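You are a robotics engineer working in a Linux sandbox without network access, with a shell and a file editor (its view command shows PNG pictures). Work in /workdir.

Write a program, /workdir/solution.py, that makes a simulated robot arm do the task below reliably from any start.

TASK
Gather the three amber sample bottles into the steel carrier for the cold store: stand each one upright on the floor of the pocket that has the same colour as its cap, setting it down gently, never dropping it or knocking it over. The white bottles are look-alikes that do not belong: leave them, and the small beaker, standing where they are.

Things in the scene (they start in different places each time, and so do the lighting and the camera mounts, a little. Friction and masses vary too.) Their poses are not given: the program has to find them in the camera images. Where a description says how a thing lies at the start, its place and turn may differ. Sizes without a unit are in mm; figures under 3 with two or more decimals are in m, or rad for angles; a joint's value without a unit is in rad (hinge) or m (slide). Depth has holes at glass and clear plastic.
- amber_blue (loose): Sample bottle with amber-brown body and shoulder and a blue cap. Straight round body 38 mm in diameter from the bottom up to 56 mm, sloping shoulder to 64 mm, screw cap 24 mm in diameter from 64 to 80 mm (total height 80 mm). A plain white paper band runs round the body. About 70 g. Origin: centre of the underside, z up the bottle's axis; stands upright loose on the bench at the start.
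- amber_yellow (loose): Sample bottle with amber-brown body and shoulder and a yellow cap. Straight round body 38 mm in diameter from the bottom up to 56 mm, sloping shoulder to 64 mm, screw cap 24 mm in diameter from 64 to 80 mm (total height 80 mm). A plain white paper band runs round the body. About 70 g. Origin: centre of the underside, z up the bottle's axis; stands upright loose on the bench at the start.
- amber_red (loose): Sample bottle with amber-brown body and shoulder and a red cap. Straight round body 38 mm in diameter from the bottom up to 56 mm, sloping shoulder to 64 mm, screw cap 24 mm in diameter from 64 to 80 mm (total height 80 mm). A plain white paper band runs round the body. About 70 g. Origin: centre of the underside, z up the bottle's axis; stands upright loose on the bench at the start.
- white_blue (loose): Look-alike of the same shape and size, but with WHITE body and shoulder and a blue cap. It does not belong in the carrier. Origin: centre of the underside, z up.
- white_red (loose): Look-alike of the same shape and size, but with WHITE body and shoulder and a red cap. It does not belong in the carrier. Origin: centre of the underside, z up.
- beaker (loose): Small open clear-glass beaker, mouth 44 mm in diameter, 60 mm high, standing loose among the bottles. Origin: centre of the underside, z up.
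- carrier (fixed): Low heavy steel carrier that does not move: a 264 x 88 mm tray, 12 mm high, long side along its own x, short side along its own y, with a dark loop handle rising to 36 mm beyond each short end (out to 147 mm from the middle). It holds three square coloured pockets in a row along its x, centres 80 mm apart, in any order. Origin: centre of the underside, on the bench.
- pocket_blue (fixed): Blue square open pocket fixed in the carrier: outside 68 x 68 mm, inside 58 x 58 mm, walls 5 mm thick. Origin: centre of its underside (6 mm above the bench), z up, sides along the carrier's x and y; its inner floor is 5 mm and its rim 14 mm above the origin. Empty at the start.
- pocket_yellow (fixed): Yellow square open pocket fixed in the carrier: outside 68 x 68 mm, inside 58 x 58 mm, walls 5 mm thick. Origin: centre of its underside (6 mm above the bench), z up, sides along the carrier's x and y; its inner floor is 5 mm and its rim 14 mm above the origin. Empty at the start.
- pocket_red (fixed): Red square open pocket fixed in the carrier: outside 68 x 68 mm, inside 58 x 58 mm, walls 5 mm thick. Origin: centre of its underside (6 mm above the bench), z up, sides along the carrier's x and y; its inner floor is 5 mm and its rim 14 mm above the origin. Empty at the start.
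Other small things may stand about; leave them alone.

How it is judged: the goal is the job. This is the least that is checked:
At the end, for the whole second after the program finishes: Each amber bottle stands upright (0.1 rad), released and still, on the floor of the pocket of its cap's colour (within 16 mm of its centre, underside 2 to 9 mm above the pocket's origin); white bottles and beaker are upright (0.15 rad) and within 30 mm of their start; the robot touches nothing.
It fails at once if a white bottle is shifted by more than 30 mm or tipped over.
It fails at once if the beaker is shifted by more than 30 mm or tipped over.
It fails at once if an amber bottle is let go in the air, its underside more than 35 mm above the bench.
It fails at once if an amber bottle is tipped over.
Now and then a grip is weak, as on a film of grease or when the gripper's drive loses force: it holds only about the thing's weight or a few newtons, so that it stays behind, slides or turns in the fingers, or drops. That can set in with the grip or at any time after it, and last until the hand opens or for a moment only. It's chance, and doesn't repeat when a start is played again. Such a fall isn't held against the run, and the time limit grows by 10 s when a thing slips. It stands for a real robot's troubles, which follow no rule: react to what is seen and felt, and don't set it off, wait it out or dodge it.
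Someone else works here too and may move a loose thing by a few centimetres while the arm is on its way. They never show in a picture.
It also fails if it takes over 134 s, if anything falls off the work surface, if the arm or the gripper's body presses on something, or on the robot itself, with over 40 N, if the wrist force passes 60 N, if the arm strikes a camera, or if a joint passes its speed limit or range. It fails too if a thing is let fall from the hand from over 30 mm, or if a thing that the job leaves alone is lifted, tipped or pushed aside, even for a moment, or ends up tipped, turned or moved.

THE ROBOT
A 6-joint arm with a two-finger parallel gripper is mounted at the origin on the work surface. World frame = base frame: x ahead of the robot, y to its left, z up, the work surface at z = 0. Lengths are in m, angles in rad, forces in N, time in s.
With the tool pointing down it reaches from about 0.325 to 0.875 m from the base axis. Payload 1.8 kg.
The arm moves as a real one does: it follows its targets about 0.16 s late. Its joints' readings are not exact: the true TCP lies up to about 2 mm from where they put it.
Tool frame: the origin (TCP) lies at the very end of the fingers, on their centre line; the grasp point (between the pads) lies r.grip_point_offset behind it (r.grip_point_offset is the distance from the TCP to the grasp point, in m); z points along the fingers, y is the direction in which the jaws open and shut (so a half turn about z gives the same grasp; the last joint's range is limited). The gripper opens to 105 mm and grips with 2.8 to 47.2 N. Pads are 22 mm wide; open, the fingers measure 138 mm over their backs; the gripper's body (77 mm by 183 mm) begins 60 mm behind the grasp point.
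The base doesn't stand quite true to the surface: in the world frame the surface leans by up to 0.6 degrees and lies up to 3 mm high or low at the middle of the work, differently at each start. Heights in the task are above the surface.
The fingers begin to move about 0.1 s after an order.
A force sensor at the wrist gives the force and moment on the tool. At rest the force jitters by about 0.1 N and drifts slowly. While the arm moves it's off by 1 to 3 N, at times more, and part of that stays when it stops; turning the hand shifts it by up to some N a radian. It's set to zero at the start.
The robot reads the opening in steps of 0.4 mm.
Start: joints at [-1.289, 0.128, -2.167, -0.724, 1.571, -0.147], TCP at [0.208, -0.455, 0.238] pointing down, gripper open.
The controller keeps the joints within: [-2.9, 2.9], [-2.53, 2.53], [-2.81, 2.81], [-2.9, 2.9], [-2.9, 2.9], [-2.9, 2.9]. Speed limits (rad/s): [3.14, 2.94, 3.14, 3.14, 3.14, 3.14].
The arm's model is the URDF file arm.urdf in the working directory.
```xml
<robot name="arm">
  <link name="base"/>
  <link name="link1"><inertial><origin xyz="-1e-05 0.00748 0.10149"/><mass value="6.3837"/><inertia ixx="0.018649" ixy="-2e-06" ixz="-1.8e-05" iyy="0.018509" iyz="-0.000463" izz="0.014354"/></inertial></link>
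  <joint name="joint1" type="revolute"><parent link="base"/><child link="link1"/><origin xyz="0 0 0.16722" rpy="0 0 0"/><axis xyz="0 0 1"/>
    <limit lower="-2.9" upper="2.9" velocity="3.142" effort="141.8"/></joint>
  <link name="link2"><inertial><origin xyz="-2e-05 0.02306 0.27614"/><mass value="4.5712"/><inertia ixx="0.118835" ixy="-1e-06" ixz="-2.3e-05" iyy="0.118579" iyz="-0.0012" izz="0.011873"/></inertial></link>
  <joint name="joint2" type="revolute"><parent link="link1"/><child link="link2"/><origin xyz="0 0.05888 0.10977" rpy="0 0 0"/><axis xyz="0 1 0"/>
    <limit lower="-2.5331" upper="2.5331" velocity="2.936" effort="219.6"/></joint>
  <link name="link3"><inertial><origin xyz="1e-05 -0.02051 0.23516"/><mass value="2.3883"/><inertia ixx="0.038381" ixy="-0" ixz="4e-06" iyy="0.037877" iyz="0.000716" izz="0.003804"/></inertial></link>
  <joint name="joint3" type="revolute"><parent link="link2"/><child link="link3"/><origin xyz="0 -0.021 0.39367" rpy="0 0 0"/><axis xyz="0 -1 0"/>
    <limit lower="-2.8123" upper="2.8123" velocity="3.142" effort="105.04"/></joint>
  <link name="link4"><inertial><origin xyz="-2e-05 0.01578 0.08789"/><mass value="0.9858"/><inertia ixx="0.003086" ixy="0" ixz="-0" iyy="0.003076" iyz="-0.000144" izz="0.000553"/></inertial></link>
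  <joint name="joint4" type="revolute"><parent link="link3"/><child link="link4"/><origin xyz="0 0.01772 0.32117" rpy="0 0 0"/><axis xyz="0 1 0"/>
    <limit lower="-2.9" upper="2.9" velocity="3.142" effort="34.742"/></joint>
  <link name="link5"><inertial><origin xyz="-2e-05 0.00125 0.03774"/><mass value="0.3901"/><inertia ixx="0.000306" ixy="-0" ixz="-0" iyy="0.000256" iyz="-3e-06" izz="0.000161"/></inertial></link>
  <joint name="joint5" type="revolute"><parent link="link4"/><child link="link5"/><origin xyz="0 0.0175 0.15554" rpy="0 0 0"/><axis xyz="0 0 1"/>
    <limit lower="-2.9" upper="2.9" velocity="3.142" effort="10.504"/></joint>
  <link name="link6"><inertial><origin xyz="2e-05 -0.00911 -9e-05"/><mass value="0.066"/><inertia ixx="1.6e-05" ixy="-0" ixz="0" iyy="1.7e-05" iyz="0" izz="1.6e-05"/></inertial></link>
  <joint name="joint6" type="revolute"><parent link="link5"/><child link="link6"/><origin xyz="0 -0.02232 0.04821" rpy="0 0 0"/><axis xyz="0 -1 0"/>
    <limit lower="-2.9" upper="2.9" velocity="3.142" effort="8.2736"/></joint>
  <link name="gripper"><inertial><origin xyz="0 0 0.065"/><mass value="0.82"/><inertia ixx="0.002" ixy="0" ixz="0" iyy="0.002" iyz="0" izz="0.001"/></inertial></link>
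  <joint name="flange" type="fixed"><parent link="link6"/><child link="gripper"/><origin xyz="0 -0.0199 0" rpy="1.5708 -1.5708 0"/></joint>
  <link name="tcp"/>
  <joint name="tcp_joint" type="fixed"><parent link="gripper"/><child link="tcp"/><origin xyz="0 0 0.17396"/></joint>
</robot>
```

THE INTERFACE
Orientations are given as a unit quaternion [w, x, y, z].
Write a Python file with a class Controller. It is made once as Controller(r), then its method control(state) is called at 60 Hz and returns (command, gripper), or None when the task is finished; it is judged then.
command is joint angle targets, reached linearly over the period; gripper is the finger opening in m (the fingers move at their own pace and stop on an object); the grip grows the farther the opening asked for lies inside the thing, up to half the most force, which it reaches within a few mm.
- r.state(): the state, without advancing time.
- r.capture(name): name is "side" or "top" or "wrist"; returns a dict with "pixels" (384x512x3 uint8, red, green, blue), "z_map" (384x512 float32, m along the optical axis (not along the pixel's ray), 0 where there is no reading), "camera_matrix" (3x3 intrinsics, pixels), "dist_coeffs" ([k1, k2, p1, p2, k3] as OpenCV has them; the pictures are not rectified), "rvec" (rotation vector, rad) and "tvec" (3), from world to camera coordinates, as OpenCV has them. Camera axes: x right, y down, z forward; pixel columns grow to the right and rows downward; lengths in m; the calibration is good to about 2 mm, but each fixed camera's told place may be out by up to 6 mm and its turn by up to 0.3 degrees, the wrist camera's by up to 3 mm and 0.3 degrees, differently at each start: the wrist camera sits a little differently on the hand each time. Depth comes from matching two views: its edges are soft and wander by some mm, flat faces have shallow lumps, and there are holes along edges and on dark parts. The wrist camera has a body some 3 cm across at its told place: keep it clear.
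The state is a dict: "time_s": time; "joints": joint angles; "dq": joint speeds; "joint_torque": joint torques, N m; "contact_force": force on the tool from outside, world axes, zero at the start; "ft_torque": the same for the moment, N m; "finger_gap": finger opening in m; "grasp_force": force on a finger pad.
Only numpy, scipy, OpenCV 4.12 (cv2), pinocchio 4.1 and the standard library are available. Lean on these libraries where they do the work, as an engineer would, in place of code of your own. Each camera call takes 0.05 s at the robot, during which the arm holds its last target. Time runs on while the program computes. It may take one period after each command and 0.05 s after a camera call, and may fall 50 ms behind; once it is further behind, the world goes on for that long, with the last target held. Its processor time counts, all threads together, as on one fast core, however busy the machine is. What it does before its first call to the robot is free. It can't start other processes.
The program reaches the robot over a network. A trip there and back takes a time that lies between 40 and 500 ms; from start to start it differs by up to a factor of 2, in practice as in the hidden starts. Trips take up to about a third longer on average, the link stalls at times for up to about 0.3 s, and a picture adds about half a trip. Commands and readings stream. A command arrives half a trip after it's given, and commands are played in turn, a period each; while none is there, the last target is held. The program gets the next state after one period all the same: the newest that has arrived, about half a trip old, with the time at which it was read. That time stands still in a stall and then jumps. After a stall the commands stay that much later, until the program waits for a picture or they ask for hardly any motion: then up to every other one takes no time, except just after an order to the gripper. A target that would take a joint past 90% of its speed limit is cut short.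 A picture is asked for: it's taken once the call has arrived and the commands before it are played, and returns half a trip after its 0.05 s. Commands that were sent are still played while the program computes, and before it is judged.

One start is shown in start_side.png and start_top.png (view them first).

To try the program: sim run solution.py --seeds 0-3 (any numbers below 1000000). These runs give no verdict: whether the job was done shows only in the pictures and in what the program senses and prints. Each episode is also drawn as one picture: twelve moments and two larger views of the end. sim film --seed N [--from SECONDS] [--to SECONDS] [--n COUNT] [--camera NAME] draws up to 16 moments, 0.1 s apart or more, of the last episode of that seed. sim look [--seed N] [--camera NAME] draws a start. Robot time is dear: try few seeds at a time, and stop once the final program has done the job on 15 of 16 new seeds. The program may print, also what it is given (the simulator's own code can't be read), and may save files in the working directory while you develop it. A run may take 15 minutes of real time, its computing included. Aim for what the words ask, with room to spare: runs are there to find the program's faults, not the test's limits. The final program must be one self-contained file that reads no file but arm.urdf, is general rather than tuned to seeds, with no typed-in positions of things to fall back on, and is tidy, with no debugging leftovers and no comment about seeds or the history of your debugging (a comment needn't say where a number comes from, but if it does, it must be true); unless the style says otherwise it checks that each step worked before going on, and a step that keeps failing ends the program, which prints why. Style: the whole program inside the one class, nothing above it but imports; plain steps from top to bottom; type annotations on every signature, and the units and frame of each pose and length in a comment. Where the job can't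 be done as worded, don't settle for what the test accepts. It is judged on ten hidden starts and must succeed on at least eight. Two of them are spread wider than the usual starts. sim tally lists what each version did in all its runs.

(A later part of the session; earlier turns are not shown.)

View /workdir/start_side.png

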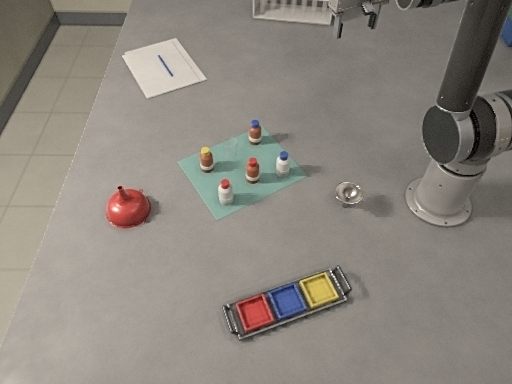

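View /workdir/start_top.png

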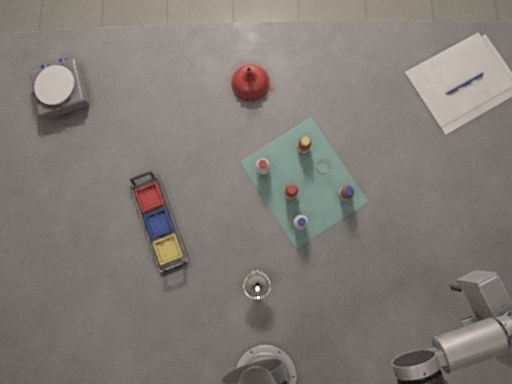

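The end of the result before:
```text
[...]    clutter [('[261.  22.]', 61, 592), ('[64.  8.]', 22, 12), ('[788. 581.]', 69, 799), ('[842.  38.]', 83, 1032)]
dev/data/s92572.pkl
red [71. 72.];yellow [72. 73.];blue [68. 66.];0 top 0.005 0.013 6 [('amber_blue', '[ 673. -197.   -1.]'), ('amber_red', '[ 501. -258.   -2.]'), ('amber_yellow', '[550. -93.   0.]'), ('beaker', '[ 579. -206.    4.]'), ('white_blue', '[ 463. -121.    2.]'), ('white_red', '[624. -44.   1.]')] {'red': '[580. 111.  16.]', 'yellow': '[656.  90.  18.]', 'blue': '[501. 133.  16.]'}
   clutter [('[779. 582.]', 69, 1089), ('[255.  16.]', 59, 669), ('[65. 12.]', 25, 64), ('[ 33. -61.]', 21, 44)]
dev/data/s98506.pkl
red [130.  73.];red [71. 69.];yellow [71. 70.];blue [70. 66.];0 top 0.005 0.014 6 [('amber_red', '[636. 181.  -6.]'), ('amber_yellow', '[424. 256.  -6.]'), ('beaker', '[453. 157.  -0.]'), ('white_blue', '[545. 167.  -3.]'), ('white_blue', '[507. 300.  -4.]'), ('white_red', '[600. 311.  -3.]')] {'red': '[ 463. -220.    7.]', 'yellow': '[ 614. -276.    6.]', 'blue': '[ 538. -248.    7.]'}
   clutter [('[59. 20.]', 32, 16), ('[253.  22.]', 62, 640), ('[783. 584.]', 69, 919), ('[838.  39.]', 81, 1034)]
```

```bash
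cd /workdir; sed -i '/print(colour,np.array(sides)/d' solution.py; mkdir -p dev/log; cat > dev/wrap.py <<'E'
import pickle, numpy as np, os
ns={}; exec(compile(open('solution.py').read(),'solution.py','exec'),ns)
class Rec:
    def __init__(s,r): s.r=r; s.caps=[]; s.owner=None
    def state(s): return s.r.state()
    def capture(s,n):
        c=s.r.capture(n); o=s.owner
        s.caps.append(dict(c,name=n,state=o.state,tcp=o.tcp.copy(),yaw=o.yaw,z_map=c['z_map'])); return c
class Controller(ns['Controller']):
    def __init__(s,r):
        s.rec=Rec(r); super().__init__(s.rec); s.rec.owner=s; s.log=[]; s.ev=[]; s.routes=[]
    def phase(s):
        g=s.steps; n=[]
        while g is not None and hasattr(g,'gi_yieldfrom'): n.append(g.__name__); g=g.gi_yieldfrom
        return '/'.join(n[1:])
    def look(s):
        old=dict(s.things); seen=super().look()
        s.ev.append((s.state['time_s'],s.tcp.copy(),s.yaw,seen,s.bench))
        for k,v in seen.items():
            if k in old and np.linalg.norm((v-old[k])[:2])>.008 and np.linalg.norm((v-s.tcp)[:2])>.008: s.say(f'  [dev] {k} differs {((v-old[k])*1e3).round()} tcp {s.tcp.round(3)}')
        return seen
    def plan_route(s,c):
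        r=super().plan_route(c); s.routes.append((c,r,dict(s.things),s.yaw,s.room(r[0],s.yaw,s.HELD_GAP,'amber_'+c).min())); return r
    def control(s,st):
        try: out=super().control(st)
        except Exception:
            s.dump(); raise
        s.log.append((st,s.tcp.copy(),s.gap,s.phase(),s.joints))
        if out is None: s.dump()
        return out
    def dump(s):
        k=int(abs(s.rec.caps[0]['tvec']).sum()*1e6)%100000
        print('log',k,'rooms',[(round(r[4]*1e3),round(np.linalg.norm(np.diff(r[1][0],axis=0),axis=1).sum(),2)) for r in s.routes])
        pickle.dump((s.rec.caps,s.log,s.ev,s.routes,s.pockets,s.clutter),open(f'dev/log/{k}.pkl','wb'))
E
time sim run dev/wrap.py --seeds 1-2
```

```text
seed 1: ran (45.98 s, 0.12 s of it while the program computed)
  peaks (forces smoothed over 0.04 s; joint_speed as a share of its limit): {'wrist_N': 1.26, 'joint_speed': 0.49}
  printed:
      14.0 s  The fingers did not close on amber_yellow's body.
      20.6 s  The fingers did not close on amber_yellow's body.
      27.5 s  The fingers did not close on amber_yellow's body.
      34.2 s  The fingers did not close on amber_yellow's body.
      40.8 s  The fingers did not close on amber_yellow's body.
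      44.3 s  Stopped: amber_yellow is not in its pocket after 5 tries.
    log 57171 rooms []
seed 2: ran (52.83 s, 0.11 s of it while the program computed)
  peaks (forces smoothed over 0.04 s; joint_speed as a share of its limit): {'wrist_N': 1.07, 'joint_speed': 0.5}
  printed:
      15.4 s  The fingers did not close on amber_blue's body.
      24.0 s  The fingers did not close on amber_blue's body.
      33.5 s  The fingers did not close on amber_blue's body.
      41.2 s  The fingers did not close on amber_blue's body.
      48.6 s  The fingers did not close on amber_blue's body.
      51.0 s  Stopped: amber_blue is not in its pocket after 5 tries.
    log 76332 rooms []
seed 1 drawn, picture: /workdir/pics/film_18_1.png
seed 2 drawn, picture: /workdir/pics/film_18_2.png
2 run

real	0m31.093s
user	0m0.031s
sys	0m0.000s
```

```bash
cd /workdir; cat > dev/l.py <<'E'
import pickle,sys,numpy as np,pinocchio as pin
np.set_printoptions(precision=1,suppress=True,linewidth=200)
m=pin.buildModelFromUrdf('arm.urdf');d=m.createData();f=m.getFrameId('tcp')
caps,log,ev,routes,pockets,cl=pickle.load(open(f'dev/log/{sys.argv[1]}.pkl','rb'))
t0,t1,st=float(sys.argv[2]),float(sys.argv[3]),int(sys.argv[4])
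print({k:str(v*1e3) for k,v in pockets.items()})
rows=[]
for s,tcp,gap,ph,q in log[::st]:
    if t0<=s['time_s']<=t1:
        pin.framesForwardKinematics(m,d,s['joints'])
        rows.append((s['time_s'],f"{ph:32s} cmd {tcp*1e3} err {(d.oMf[f].translation-tcp)*1e3} F {s['contact_force']} gap {gap*1e3:.0f} {s['finger_gap']*1e3:.1f} gf {s['grasp_force']:.1f}"))
for t,tcp,yaw,seen,b in ev:
    if t0<=t<=t1: rows.append((t+1e-6,f"LOOK tcp {tcp*1e3} yaw {yaw:.2f} bench {b@[*tcp[:2],1]*1e3:.1f} "+' '.join(f'{k}{v*1e3}' for k,v in sorted(seen.items()))))
for t,x in sorted(rows,key=lambda r:r[0]): print(f'{t:6.2f}',x)
E
python3 dev/l.py 57171 0 17 12
```

```text
{'red': '[603.1 162.   10. ]', 'yellow': '[530.  127.   10.7]', 'blue': '[455.9  92.   11.2]'}
  0.00 measure_pockets/move_to_view/move cmd [ 207.7 -454.2  237.6] err [0. 0. 0.] F [0. 0. 0.] gap 56 105.3 gf 0.0
  0.43 measure_pockets/move_to_view/move cmd [ 209.9 -449.8  237.5] err [-2.2 -4.4  0.1] F [-0.1  0.  -0.2] gap 56 105.3 gf 0.0
  0.62 measure_pockets/move_to_view/move cmd [ 227.7 -414.1  236.4] err [-20.  -40.1   1.1] F [ 0.   0.2 -0.2] gap 56 80.1 gf 0.0
  0.84 measure_pockets/move_to_view/move cmd [ 261.2 -347.   234.5] err [-44.  -87.9   1.4] F [-1.1 -0.6  0.1] gap 56 56.4 gf 0.0
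  1.03 measure_pockets/move_to_view/move cmd [ 296.9 -275.5  232.5] err [ -53.  -108.1    3.5] F [-1.5 -1.5  1.8] gap 56 56.0 gf 0.0
  1.24 measure_pockets/move_to_view/move cmd [ 332.6 -204.   230.5] err [ -52.4 -108.9    4.6] F [-0.8 -0.3 -0.2] gap 56 56.0 gf 0.0
  1.43 measure_pockets/move_to_view/move cmd [ 368.2 -132.6  228.5] err [ -53.4 -112.2    5.3] F [ 3.5  1.9 -2.2] gap 56 56.0 gf 0.0
  1.64 measure_pockets/move_to_view/move cmd [403.9 -61.1 226.4] err [ -52.  -110.2    5.7] F [-1.3  3.3 -1.4] gap 56 56.0 gf 0.0
  1.83 measure_pockets/move_to_view/move cmd [439.6  10.4 224.4] err [ -60.5 -118.7    5.2] F [-0.2  0.9  2.6] gap 56 56.0 gf 0.0
  2.03 measure_pockets/move_to_view/move cmd [475.2  81.8 222.4] err [ -61.2 -119.9    4.9] F [-0.5  0.8 -0. ] gap 56 56.0 gf 0.0
  2.24 measure_pockets/move_to_view/move cmd [505.2 141.9 220.7] err [ -54.1 -106.2    4.7] F [ 2.5  1.4 -1.4] gap 56 56.0 gf 0.0
  2.43 measure_pockets/move_to_view/move cmd [516.3 164.2 220. ] err [-30.  -62.2   5.4] F [-0.7 -1.6  0.5] gap 56 56.0 gf 0.0
  2.63 measure_pockets/move_to_view/move/settle cmd [516.9 165.2 220. ] err [ -7.8 -15.2   2.4] F [0.6 0.9 0.6] gap 56 56.0 gf 0.0
  2.84 measure_pockets/move_to_view/move/settle cmd [516.9 165.2 220. ] err [-1.  -1.6  1.6] F [ 0.   0.1 -0. ] gap 56 56.0 gf 0.0
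  3.02 measure_pockets/move_to_view/move/settle cmd [516.9 165.2 220. ] err [-0.  -0.8  1.5] F [-0.2 -0.4  0.1] gap 56 56.0 gf 0.0
  3.23 measure_pockets/move_to_view/move/settle cmd [516.9 165.2 220. ] err [ 0.  -0.3  0.4] F [-0.   0.1 -0.2] gap 56 56.0 gf 0.0
  3.66 measure_pockets/move_to_view/move cmd [516.9 165.  220. ] err [-0.1  0.2  0. ] F [-0.3 -0.1 -0.1] gap 56 56.0 gf 0.0
  3.87 measure_pockets/move_to_view/move cmd [517.6 162.5 220. ] err [-0.7  2.7  0. ] F [-0.4  0.1 -0.3] gap 56 56.0 gf 0.0
  4.06 measure_pockets/move_to_view/move cmd [518.9 157.4 220. ] err [-2.   7.8  0. ] F [0.4 0.5 0.1] gap 56 56.0 gf 0.0
  4.25 measure_pockets/move_to_view/move cmd [520.3 151.9 220. ] err [-3.4 13.3  0. ] F [ 0.1 -0.7 -0.5] gap 56 56.0 gf 0.0
  4.47 measure_pockets/move_to_view/move cmd [521.8 146.3 220. ] err [-3.4 14.   0. ] F [ 0.6  0.9 -0.2] gap 56 56.0 gf 0.0
  4.67 measure_pockets/move_to_view/move cmd [523.2 140.8 220. ] err [-3.2 14.2  0. ] F [ 1.4 -0.  -0.8] gap 56 56.0 gf 0.0
  4.86 measure_pockets/move_to_view/move cmd [524.6 135.3 220. ] err [-3.1 14.4  0. ] F [1.  2.2 0.3] gap 56 56.0 gf 0.0
  5.06 measure_pockets/move_to_view/move cmd [526.1 129.8 220. ] err [-3.  14.5  0. ] F [-1.1  1.9  0.1] gap 56 56.0 gf 0.0
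  5.26 measure_pockets/move_to_view/move cmd [527.5 124.2 220. ] err [-2.9 14.5  0. ] F [ 0.1  3.4 -2.2] gap 56 56.0 gf 0.0
  5.46 measure_pockets/move_to_view/move cmd [529.  118.7 220. ] err [-2.9 14.5  0. ] F [ 0.   2.3 -0. ] gap 56 56.0 gf 0.0
  5.66 measure_pockets/move_to_view/move cmd [530.4 113.2 220. ] err [-3.  14.4  0. ] F [ 0.3  2.4 -0.4] gap 56 56.0 gf 0.0
  5.87 measure_pockets/move_to_view/move cmd [531.5 108.7 220. ] err [-2.8 13.1  0. ] F [-0.4  2.7  0.1] gap 56 56.0 gf 0.0
  6.06 measure_pockets/move_to_view/move cmd [531.9 107.2 220. ] err [-2.   9.6  0. ] F [-0.7  1.8  1.2] gap 56 56.0 gf 0.0
  6.27 measure_pockets/move_to_view/move/settle cmd [531.9 107.2 220. ] err [-1.4  6.5  0. ] F [-1.5  2.7  0.6] gap 56 56.0 gf 0.0
  6.46 measure_pockets/move_to_view/move/settle cmd [531.9 107.2 220. ] err [-0.9  4.3  0. ] F [-1.6  2.6 -0.2] gap 56 56.0 gf 0.0
  6.67 measure_pockets/move_to_view/move/settle cmd [531.9 107.2 220. ] err [-0.2  1.2  0. ] F [-1.5  2.3  0.4] gap 56 56.0 gf 0.0
  7.09 name_things/survey/move_to_view/move cmd [532.  107.  220.1] err [-0.1  0.2 -0.1] F [-1.2  2.6  0. ] gap 56 56.0 gf 0.0
  7.29 name_things/survey/move_to_view/move cmd [534.4  99.3 223.5] err [-2.5  7.8 -3.5] F [-1.2  2.5  0.1] gap 56 56.0 gf 0.0
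  7.49 name_things/survey/move_to_view/move cmd [542.5  73.5 235.1] err [ -9.9  31.1 -14.9] F [-1.3  2.5  0.7] gap 56 56.0 gf 0.0
  7.70 name_things/survey/move_to_view/move cmd [552.9  40.2 250. ] err [-15.4  47.2 -26.7] F [-1.8  1.9  0.2] gap 56 56.0 gf 0.0
  7.89 name_things/survey/move_to_view/move cmd [563.4   6.7 265. ] err [-16.3  51.6 -28.5] F [-1.   3.5 -0.7] gap 56 56.0 gf 0.0
  8.10 name_things/survey/move_to_view/move cmd [573.8 -26.8 280. ] err [-15.7  50.3 -27.7] F [-1.8  3.2  0.8] gap 56 56.0 gf 0.0
  8.29 name_things/survey/move_to_view/move cmd [583.2 -56.9 293.5] err [-15.   48.2 -26.5] F [-1.8  3.4  1.3] gap 56 56.0 gf 0.0
  8.49 name_things/survey/move_to_view/move cmd [587.4 -70.4 299.5] err [ -8.9  29.  -14.2] F [ 1.3  2.4 -1.6] gap 56 56.0 gf 0.0
  8.70 name_things/survey/move_to_view/move/settle cmd [587.8 -71.5 300. ] err [-2.   6.3 -2.6] F [ 0.8  1.  -0.8] gap 56 56.0 gf 0.0
  8.89 name_things/survey/move_to_view/move/settle cmd [587.8 -71.5 300. ] err [-0.3  0.3 -0.4] F [ 0.3  0.9 -0.2] gap 56 56.0 gf 0.0
  9.10 name_things/survey/move_to_view/move/settle cmd [587.8 -71.5 300. ] err [-0.1  0.1 -0. ] F [ 0.4  1.4 -0.1] gap 56 56.0 gf 0.0
  9.12 LOOK tcp [587.8 -71.5 300. ] yaw -0.12 bench -0.4 amber_blue[ 658.6 -152.6   -1.9] amber_red[508.  -42.7  -0.2] amber_yellow[602.2 -36.3  -1. ] beaker[ 556.2 -171.3   -0.3] white_blue[ 741.1 -120.    -2.3] white_red[683.9  10.9  -2. ]
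  9.53 deliver/hover/move               cmd [588.  -70.8 296.5] err [-0.3 -0.5  3.5] F [ 0.4  1.4 -0.1] gap 56 56.0 gf 0.0
  9.72 deliver/hover/move               cmd [590.6 -64.5 262.1] err [-2.8 -6.9 37.8] F [0.6 1.3 0.4] gap 56 56.0 gf 0.0
  9.93 deliver/hover/move               cmd [595.9 -51.6 192. ] err [ -4.2 -20.7  95.2] F [0.1 1.5 0.6] gap 56 56.0 gf 0.0
 10.12 deliver/hover/move               cmd [600.6 -40.3 130.3] err [ -4.1 -25.7 105.2] F [1.9 0.9 1.8] gap 56 56.0 gf 0.0
 10.32 deliver/hover/move               cmd [602.1 -36.5 109.8] err [ -1.  -16.6  53.2] F [ 2.7 -0.5  0.2] gap 56 56.0 gf 0.0
 10.53 deliver/hover/move/settle        cmd [602.2 -36.3 109. ] err [-0.  -8.4  7.2] F [ 0.6  0.4 -1. ] gap 56 56.0 gf 0.0
 10.72 deliver/hover/move/settle        cmd [602.2 -36.3 109. ] err [ 1.  -4.1  0.9] F [ 0.3  1.4 -0.2] gap 56 56.0 gf 0.0
 10.93 deliver/hover/move/settle        cmd [602.2 -36.3 109. ] err [ 0.5 -1.   0.6] F [0.7 1.6 0.3] gap 56 56.0 gf 0.0
 11.03 LOOK tcp [602.2 -36.3 109. ] yaw 0.08 bench 0.2 amber_blue[ 658.1 -152.6   -1.2] amber_red[510.2 -41.8   0.2] amber_yellow[602.4 -35.8  -0.5] beaker[ 554.4 -175.4    0.5] white_red[683.   10.3  -1.2]
 11.36 deliver/grip/move                cmd [602.2 -36.3 108.3] err [ 0.1 -0.1  1. ] F [0.7 1.5 0.1] gap 56 56.0 gf 0.0
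 11.56 deliver/grip/move                cmd [602.4 -35.8  95.8] err [ 0.  -0.5 13.6] F [ 0.7  1.4 -0.1] gap 56 56.0 gf 0.0
 11.75 deliver/grip/move                cmd [602.4 -35.8  79.8] err [ 1.  -0.5 25.2] F [0.7 1.1 0.8] gap 56 56.0 gf 0.0
 11.95 deliver/grip/move                cmd [602.4 -35.8  63.9] err [-0.2  0.  22.9] F [1.1 1.2 0.8] gap 56 56.0 gf 0.0
 12.15 deliver/grip/move                cmd [602.4 -35.8  48. ] err [-0.1  0.  22.9] F [ 0.7  1.8 -0.4] gap 56 56.0 gf 0.0
 12.36 deliver/grip/move                cmd [602.4 -35.8  32.1] err [-0.   0.  22.6] F [0.8 1.5 0. ] gap 56 56.0 gf 0.0
 12.56 deliver/grip/move                cmd [602.4 -35.8  18.6] err [-1.   0.2 19.5] F [1.1 1.6 0.7] gap 56 56.0 gf 0.0
 12.76 deliver/grip/move/settle         cmd [602.4 -35.8  17.5] err [-3.2  0.6  3.9] F [-0.2  1.2  1.2] gap 56 56.0 gf 0.0
 12.95 deliver/grip/move/settle         cmd [602.4 -35.8  17.5] err [-2.5  0.5 -1.8] F [0.8 1.9 0.6] gap 56 56.0 gf 0.0
 13.16 deliver/grip/move/settle         cmd [602.4 -35.8  17.5] err [-0.7  0.1 -0.7] F [0.3 1.5 0.1] gap 56 56.0 gf 0.0
 13.18 LOOK tcp [602.4 -35.8  17.5] yaw 0.08 bench 0.5 amber_yellow[603.5 -35.6  -0.3] white_red[683.6  10.2  -1. ]
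 13.58 deliver/grip/set_fingers         cmd [602.4 -35.8  17.5] err [-0.2  0.  -0.4] F [0.3 1.5 0.1] gap 26 56.0 gf 0.0
 13.78 deliver/grip/set_fingers         cmd [602.4 -35.8  17.5] err [-0.1  0.  -0.3] F [0.4 1.6 0.2] gap 26 37.6 gf 23.6
 13.98 deliver/let_go/set_fingers       cmd [602.4 -35.8  17.5] err [-0.1  0.  -0.3] F [0.6 1.7 0.1] gap 56 37.6 gf 23.6
 14.19 deliver/let_go/set_fingers       cmd [602.4 -35.8  17.5] err [-0.1  0.  -0.3] F [0.6 1.5 0.2] gap 56 38.4 gf 0.0
 14.39 deliver/let_go/set_fingers       cmd [602.4 -35.8  17.5] err [-0.1  0.  -0.3] F [ 0.7  1.6 -0.1] gap 56 55.3 gf 0.0
 14.58 deliver/let_go/move              cmd [602.4 -35.8  17.9] err [-0.1  0.  -0.7] F [ 0.4  1.6 -0.1] gap 56 56.0 gf 0.0
 14.78 deliver/let_go/move              cmd [602.4 -35.8  32.2] err [ -0.1   0.  -15.1] F [ 0.6  1.6 -0.1] gap 56 56.0 gf 0.0
 14.99 deliver/let_go/move              cmd [602.4 -35.8  55.8] err [  0.8  -0.2 -33.9] F [ 0.4  1.4 -0.1] gap 56 56.0 gf 0.0
 15.18 deliver/let_go/move              cmd [602.4 -35.8  79.3] err [  3.9  -0.7 -33.2] F [ 0.4  1.2 -1.1] gap 56 56.0 gf 0.0
 15.38 deliver/let_go/move              cmd [602.4 -35.8 102.9] err [  2.3  -0.4 -33.1] F [1.3 0.6 0.3] gap 56 56.0 gf 0.0
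 15.53 deliver/let_go/move              cmd [602.4 -35.8 120.4] err [  0.9  -0.2 -34.3] F [ 0.1  2.2 -0. ] gap 56 56.0 gf 0.0
 15.78 deliver/let_go/move/settle       cmd [602.4 -35.8 121.5] err [ -2.5   0.5 -11.1] F [ 0.4  1.8 -1. ] gap 56 56.0 gf 0.0
 15.99 deliver/let_go/move/settle       cmd [602.4 -35.8 121.5] err [-0.8  0.2 -1.1] F [0.5 1.3 0.2] gap 56 56.0 gf 0.0
 16.18 deliver/let_go/move/settle       cmd [602.4 -35.8 121.5] err [-0.6  0.1 -0.6] F [0.3 1.7 0. ] gap 56 56.0 gf 0.0
 16.24 LOOK tcp [602.4 -35.8 121.5] yaw 0.08 bench 0.1 amber_blue[ 658.  -152.6   -1.2] amber_red[508.2 -41.9   0.3] amber_yellow[602.2 -33.6  -0.6] beaker[ 554.5 -175.3    0.4] white_red[683.3  10.3  -1.3]
 16.62 deliver/hover/move               cmd [602.4 -35.6 120.6] err [-0.1 -0.2  0.7] F [ 0.4  1.5 -0. ] gap 56 56.0 gf 0.0
 16.82 deliver/hover/move               cmd [602.3 -34.4 114.2] err [-0.  -1.3  7.1] F [0.3 1.4 0. ] gap 56 56.0 gf 0.0
```

```bash
cd /workdir; python3 dev/l.py 76332 0 37 1 | grep -e LOOK | cut -c1-170;  python3 dev/l.py 76332 14.5 36 1 | grep -e set_fingers | awk 'NR%6==0' | cut -c1-150 | head -40
python3 - <<'E'
import pickle,cv2,numpy as np
caps=pickle.load(open('dev/log/76332.pkl','rb'))[0]
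cv2.imwrite('dev/f.png',np.vstack([np.hstack([c['pixels'][...,::-1] for c in caps[i:i+3]]) for i in (1,4)]))
E
```

View /workdir/dev/f.png

```text
  9.85 LOOK tcp [549.9 102.5 300. ] yaw 0.18 bench -1.8 amber_blue[461.  113.   -2.1] amber_red[613.  146.1  -2. ] amber_yellow[681.8  87.6  -2. ] beaker[536.4 212.5  -1.
 12.20 LOOK tcp [461.  113.  107.9] yaw -0.05 bench -0.6 amber_blue[460.3 114.   -0.9] beaker[539.7 218.    0.3] white_blue[520.9  55.9  -1.1]
 14.47 LOOK tcp [460.3 114.   17.1] yaw -0.05 bench 0.0 amber_blue[461.4 114.7  -0.4] white_blue[521.   55.9  -0.5]
 18.62 LOOK tcp [460.3 114.  121. ] yaw -0.05 bench -0.7 amber_blue[460.2 113.1  -1. ] beaker[539.7 217.6   0.1] white_blue[520.9  55.9  -1.2]
 20.66 LOOK tcp [460.2 113.1 109. ] yaw -0.05 bench -0.7 amber_blue[460.4 112.9  -0.9] beaker[539.7 218.    0.2] white_blue[520.9  55.8  -1.1]
 23.03 LOOK tcp [460.4 112.9  17.1] yaw -0.05 bench 0.0 amber_blue[461.4 113.7  -0.4] white_blue[521.   55.8  -0.5]
 27.81 LOOK tcp [460.4 112.9 121. ] yaw -0.05 bench -0.8 amber_blue[459.7 111.3  -1. ] beaker[539.7 217.5   0.1] white_blue[521.   55.8  -1.2]
 29.93 LOOK tcp [459.7 111.3 109. ] yaw -0.05 bench -0.7 amber_blue[460.  111.4  -0.9] beaker[539.8 218.    0.3] white_blue[520.8  55.7  -1.1]
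 32.56 LOOK tcp [460.  111.4  17.1] yaw -0.05 bench -0.0 amber_blue[461.1 112.   -0.4] white_blue[521.   55.9  -0.5]
 35.98 LOOK tcp [460.  111.4 121. ] yaw -0.05 bench -0.8 amber_blue[459.6 110.4  -1. ] beaker[539.7 217.6   0.1] white_blue[520.9  55.7  -1.2]
 14.90 deliver/grip/set_fingers         cmd [460.3 114.   17.1] err [-0.2  0.1 -0.3] F [-0.   0.5  0.1] gap 26 56.0 gf 0.0
 14.98 deliver/grip/set_fingers         cmd [460.3 114.   17.1] err [-0.2  0.1 -0.3] F [-0.1  0.5  0.1] gap 26 56.0 gf 0.0
 15.10 deliver/grip/set_fingers         cmd [460.3 114.   17.1] err [-0.2  0.1 -0.3] F [-0.2  0.6  0.1] gap 26 55.6 gf 0.0
 15.20 deliver/grip/set_fingers         cmd [460.3 114.   17.1] err [-0.2  0.1 -0.3] F [-0.   0.6 -0. ] gap 26 42.9 gf 0.0
 15.30 deliver/grip/set_fingers         cmd [460.3 114.   17.1] err [-0.2  0.1 -0.3] F [ 0.   0.6 -0.1] gap 26 37.2 gf 23.6
 15.40 deliver/let_go/set_fingers       cmd [460.3 114.   17.1] err [-0.2  0.1 -0.3] F [-0.   0.6  0. ] gap 56 37.2 gf 23.6
 15.50 deliver/let_go/set_fingers       cmd [460.3 114.   17.1] err [-0.2  0.1 -0.3] F [-0.   0.6 -0. ] gap 56 37.2 gf 23.6
 15.60 deliver/let_go/set_fingers       cmd [460.3 114.   17.1] err [-0.2  0.1 -0.3] F [-0.1  0.5 -0.2] gap 56 37.2 gf 23.6
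 15.70 deliver/let_go/set_fingers       cmd [460.3 114.   17.1] err [-0.2  0.1 -0.3] F [ 0.1  0.5 -0.1] gap 56 37.2 gf 23.6
 15.80 deliver/let_go/set_fingers       cmd [460.3 114.   17.1] err [-0.2  0.1 -0.3] F [0.1 0.6 0.2] gap 56 47.8 gf 0.0
 15.89 deliver/let_go/set_fingers       cmd [460.3 114.   17.1] err [-0.2  0.1 -0.3] F [-0.1  0.5  0.1] gap 56 54.9 gf 0.0
 16.00 deliver/let_go/set_fingers       cmd [460.3 114.   17.1] err [-0.2  0.1 -0.3] F [-0.1  0.6 -0.1] gap 56 56.0 gf 0.0
 23.40 deliver/grip/set_fingers         cmd [460.4 112.9  17.1] err [-0.3  0.1 -0.5] F [-0.1  0.7  0.2] gap 26 56.0 gf 0.0
 23.51 deliver/grip/set_fingers         cmd [460.4 112.9  17.1] err [-0.2 -0.3 -0.4] F [-0.3  0.3  0.4] gap 26 56.0 gf 0.0
 23.61 deliver/grip/set_fingers         cmd [460.4 112.9  17.1] err [-0.1 -0.6 -0.4] F [-0.   0.5  0.2] gap 26 56.0 gf 0.0
 23.71 deliver/grip/set_fingers         cmd [460.4 112.9  17.1] err [-0.1 -0.6 -0.4] F [-0.3  0.5  0.1] gap 26 49.6 gf 0.0
 23.80 deliver/grip/set_fingers         cmd [460.4 112.9  17.1] err [-0.1 -0.6 -0.4] F [-0.1  0.3  0.2] gap 26 37.2 gf 23.6
 23.90 deliver/grip/set_fingers         cmd [460.4 112.9  17.1] err [-0.1 -0.6 -0.4] F [-0.3  0.4 -0.1] gap 26 37.2 gf 23.6
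 24.01 deliver/let_go/set_fingers       cmd [460.4 112.9  17.1] err [-0.1 -0.6 -0.4] F [-0.3  0.5 -0.2] gap 56 37.2 gf 23.6
 24.10 deliver/let_go/set_fingers       cmd [460.4 112.9  17.1] err [-0.1 -0.6 -0.4] F [-0.2  0.3 -0.2] gap 56 37.2 gf 23.6
 24.21 deliver/let_go/set_fingers       cmd [460.4 112.9  17.1] err [-0.1 -0.6 -0.4] F [-0.3  0.5 -0.2] gap 56 37.2 gf 23.6
 24.31 deliver/let_go/set_fingers       cmd [460.4 112.9  17.1] err [-0.1 -0.6 -0.4] F [-0.3  0.3  0.1] gap 56 42.5 gf 0.0
 24.40 deliver/let_go/set_fingers       cmd [460.4 112.9  17.1] err [-0.1 -0.6 -0.4] F [-0.3  0.3  0.3] gap 56 53.8 gf 0.0
 24.49 deliver/let_go/set_fingers       cmd [460.4 112.9  17.1] err [-0.1 -0.6 -0.4] F [-0.1  0.4  0.4] gap 56 55.6 gf 0.0
 32.92 deliver/grip/set_fingers         cmd [460.  111.4  17.1] err [-0.2 -0.2 -0.4] F [-0.2  0.3  0.1] gap 26 56.0 gf 0.0
 33.03 deliver/grip/set_fingers         cmd [460.  111.4  17.1] err [-0.2 -0.2 -0.4] F [-0.4  0.4 -0. ] gap 26 56.0 gf 0.0
 33.13 deliver/grip/set_fingers         cmd [460.  111.4  17.1] err [-0.2 -0.2 -0.4] F [-0.4  0.3  0. ] gap 26 56.0 gf 0.0
 33.23 deliver/grip/set_fingers         cmd [460.  111.4  17.1] err [-0.2 -0.2 -0.4] F [-0.5  0.3 -0.1] gap 26 55.6 gf 0.0
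 33.33 deliver/grip/set_fingers         cmd [460.  111.4  17.1] err [-0.2 -0.2 -0.4] F [-0.3  0.4 -0. ] gap 26 44.4 gf 0.0
 33.42 deliver/grip/set_fingers         cmd [460.  111.4  17.1] err [-0.2 -0.2 -0.4] F [-0.1  0.4 -0. ] gap 26 37.2 gf 23.6
 33.53 deliver/let_go/set_fingers       cmd [460.  111.4  17.1] err [-0.2 -0.2 -0.4] F [-0.3  0.4  0.2] gap 56 37.2 gf 23.6
 33.63 deliver/let_go/set_fingers       cmd [460.  111.4  17.1] err [-0.2 -0.2 -0.4] F [-0.4  0.5  0.2] gap 56 37.2 gf 23.6
 33.73 deliver/let_go/set_fingers       cmd [460.  111.4  17.1] err [-0.2 -0.2 -0.4] F [-0.2  0.5  0.1] gap 56 37.2 gf 23.6
 33.83 deliver/let_go/set_fingers       cmd [460.  111.4  17.1] err [-0.2 -0.2 -0.4] F [-0.3  0.3 -0.1] gap 56 37.6 gf 5.8
 33.93 deliver/let_go/set_fingers       cmd [460.  111.4  17.1] err [-0.2 -0.2 -0.4] F [-0.2  0.2  0. ] gap 56 50.4 gf 0.0
 34.02 deliver/let_go/set_fingers       cmd [460.  111.4  17.1] err [-0.2 -0.2 -0.4] F [-0.3  0.3  0.1] gap 56 54.9 gf 0.0
 34.11 deliver/let_go/set_fingers       cmd [460.  111.4  17.1] err [-0.2 -0.2 -0.4] F [-0.2  0.3  0. ] gap 56 56.0 gf 0.0
```

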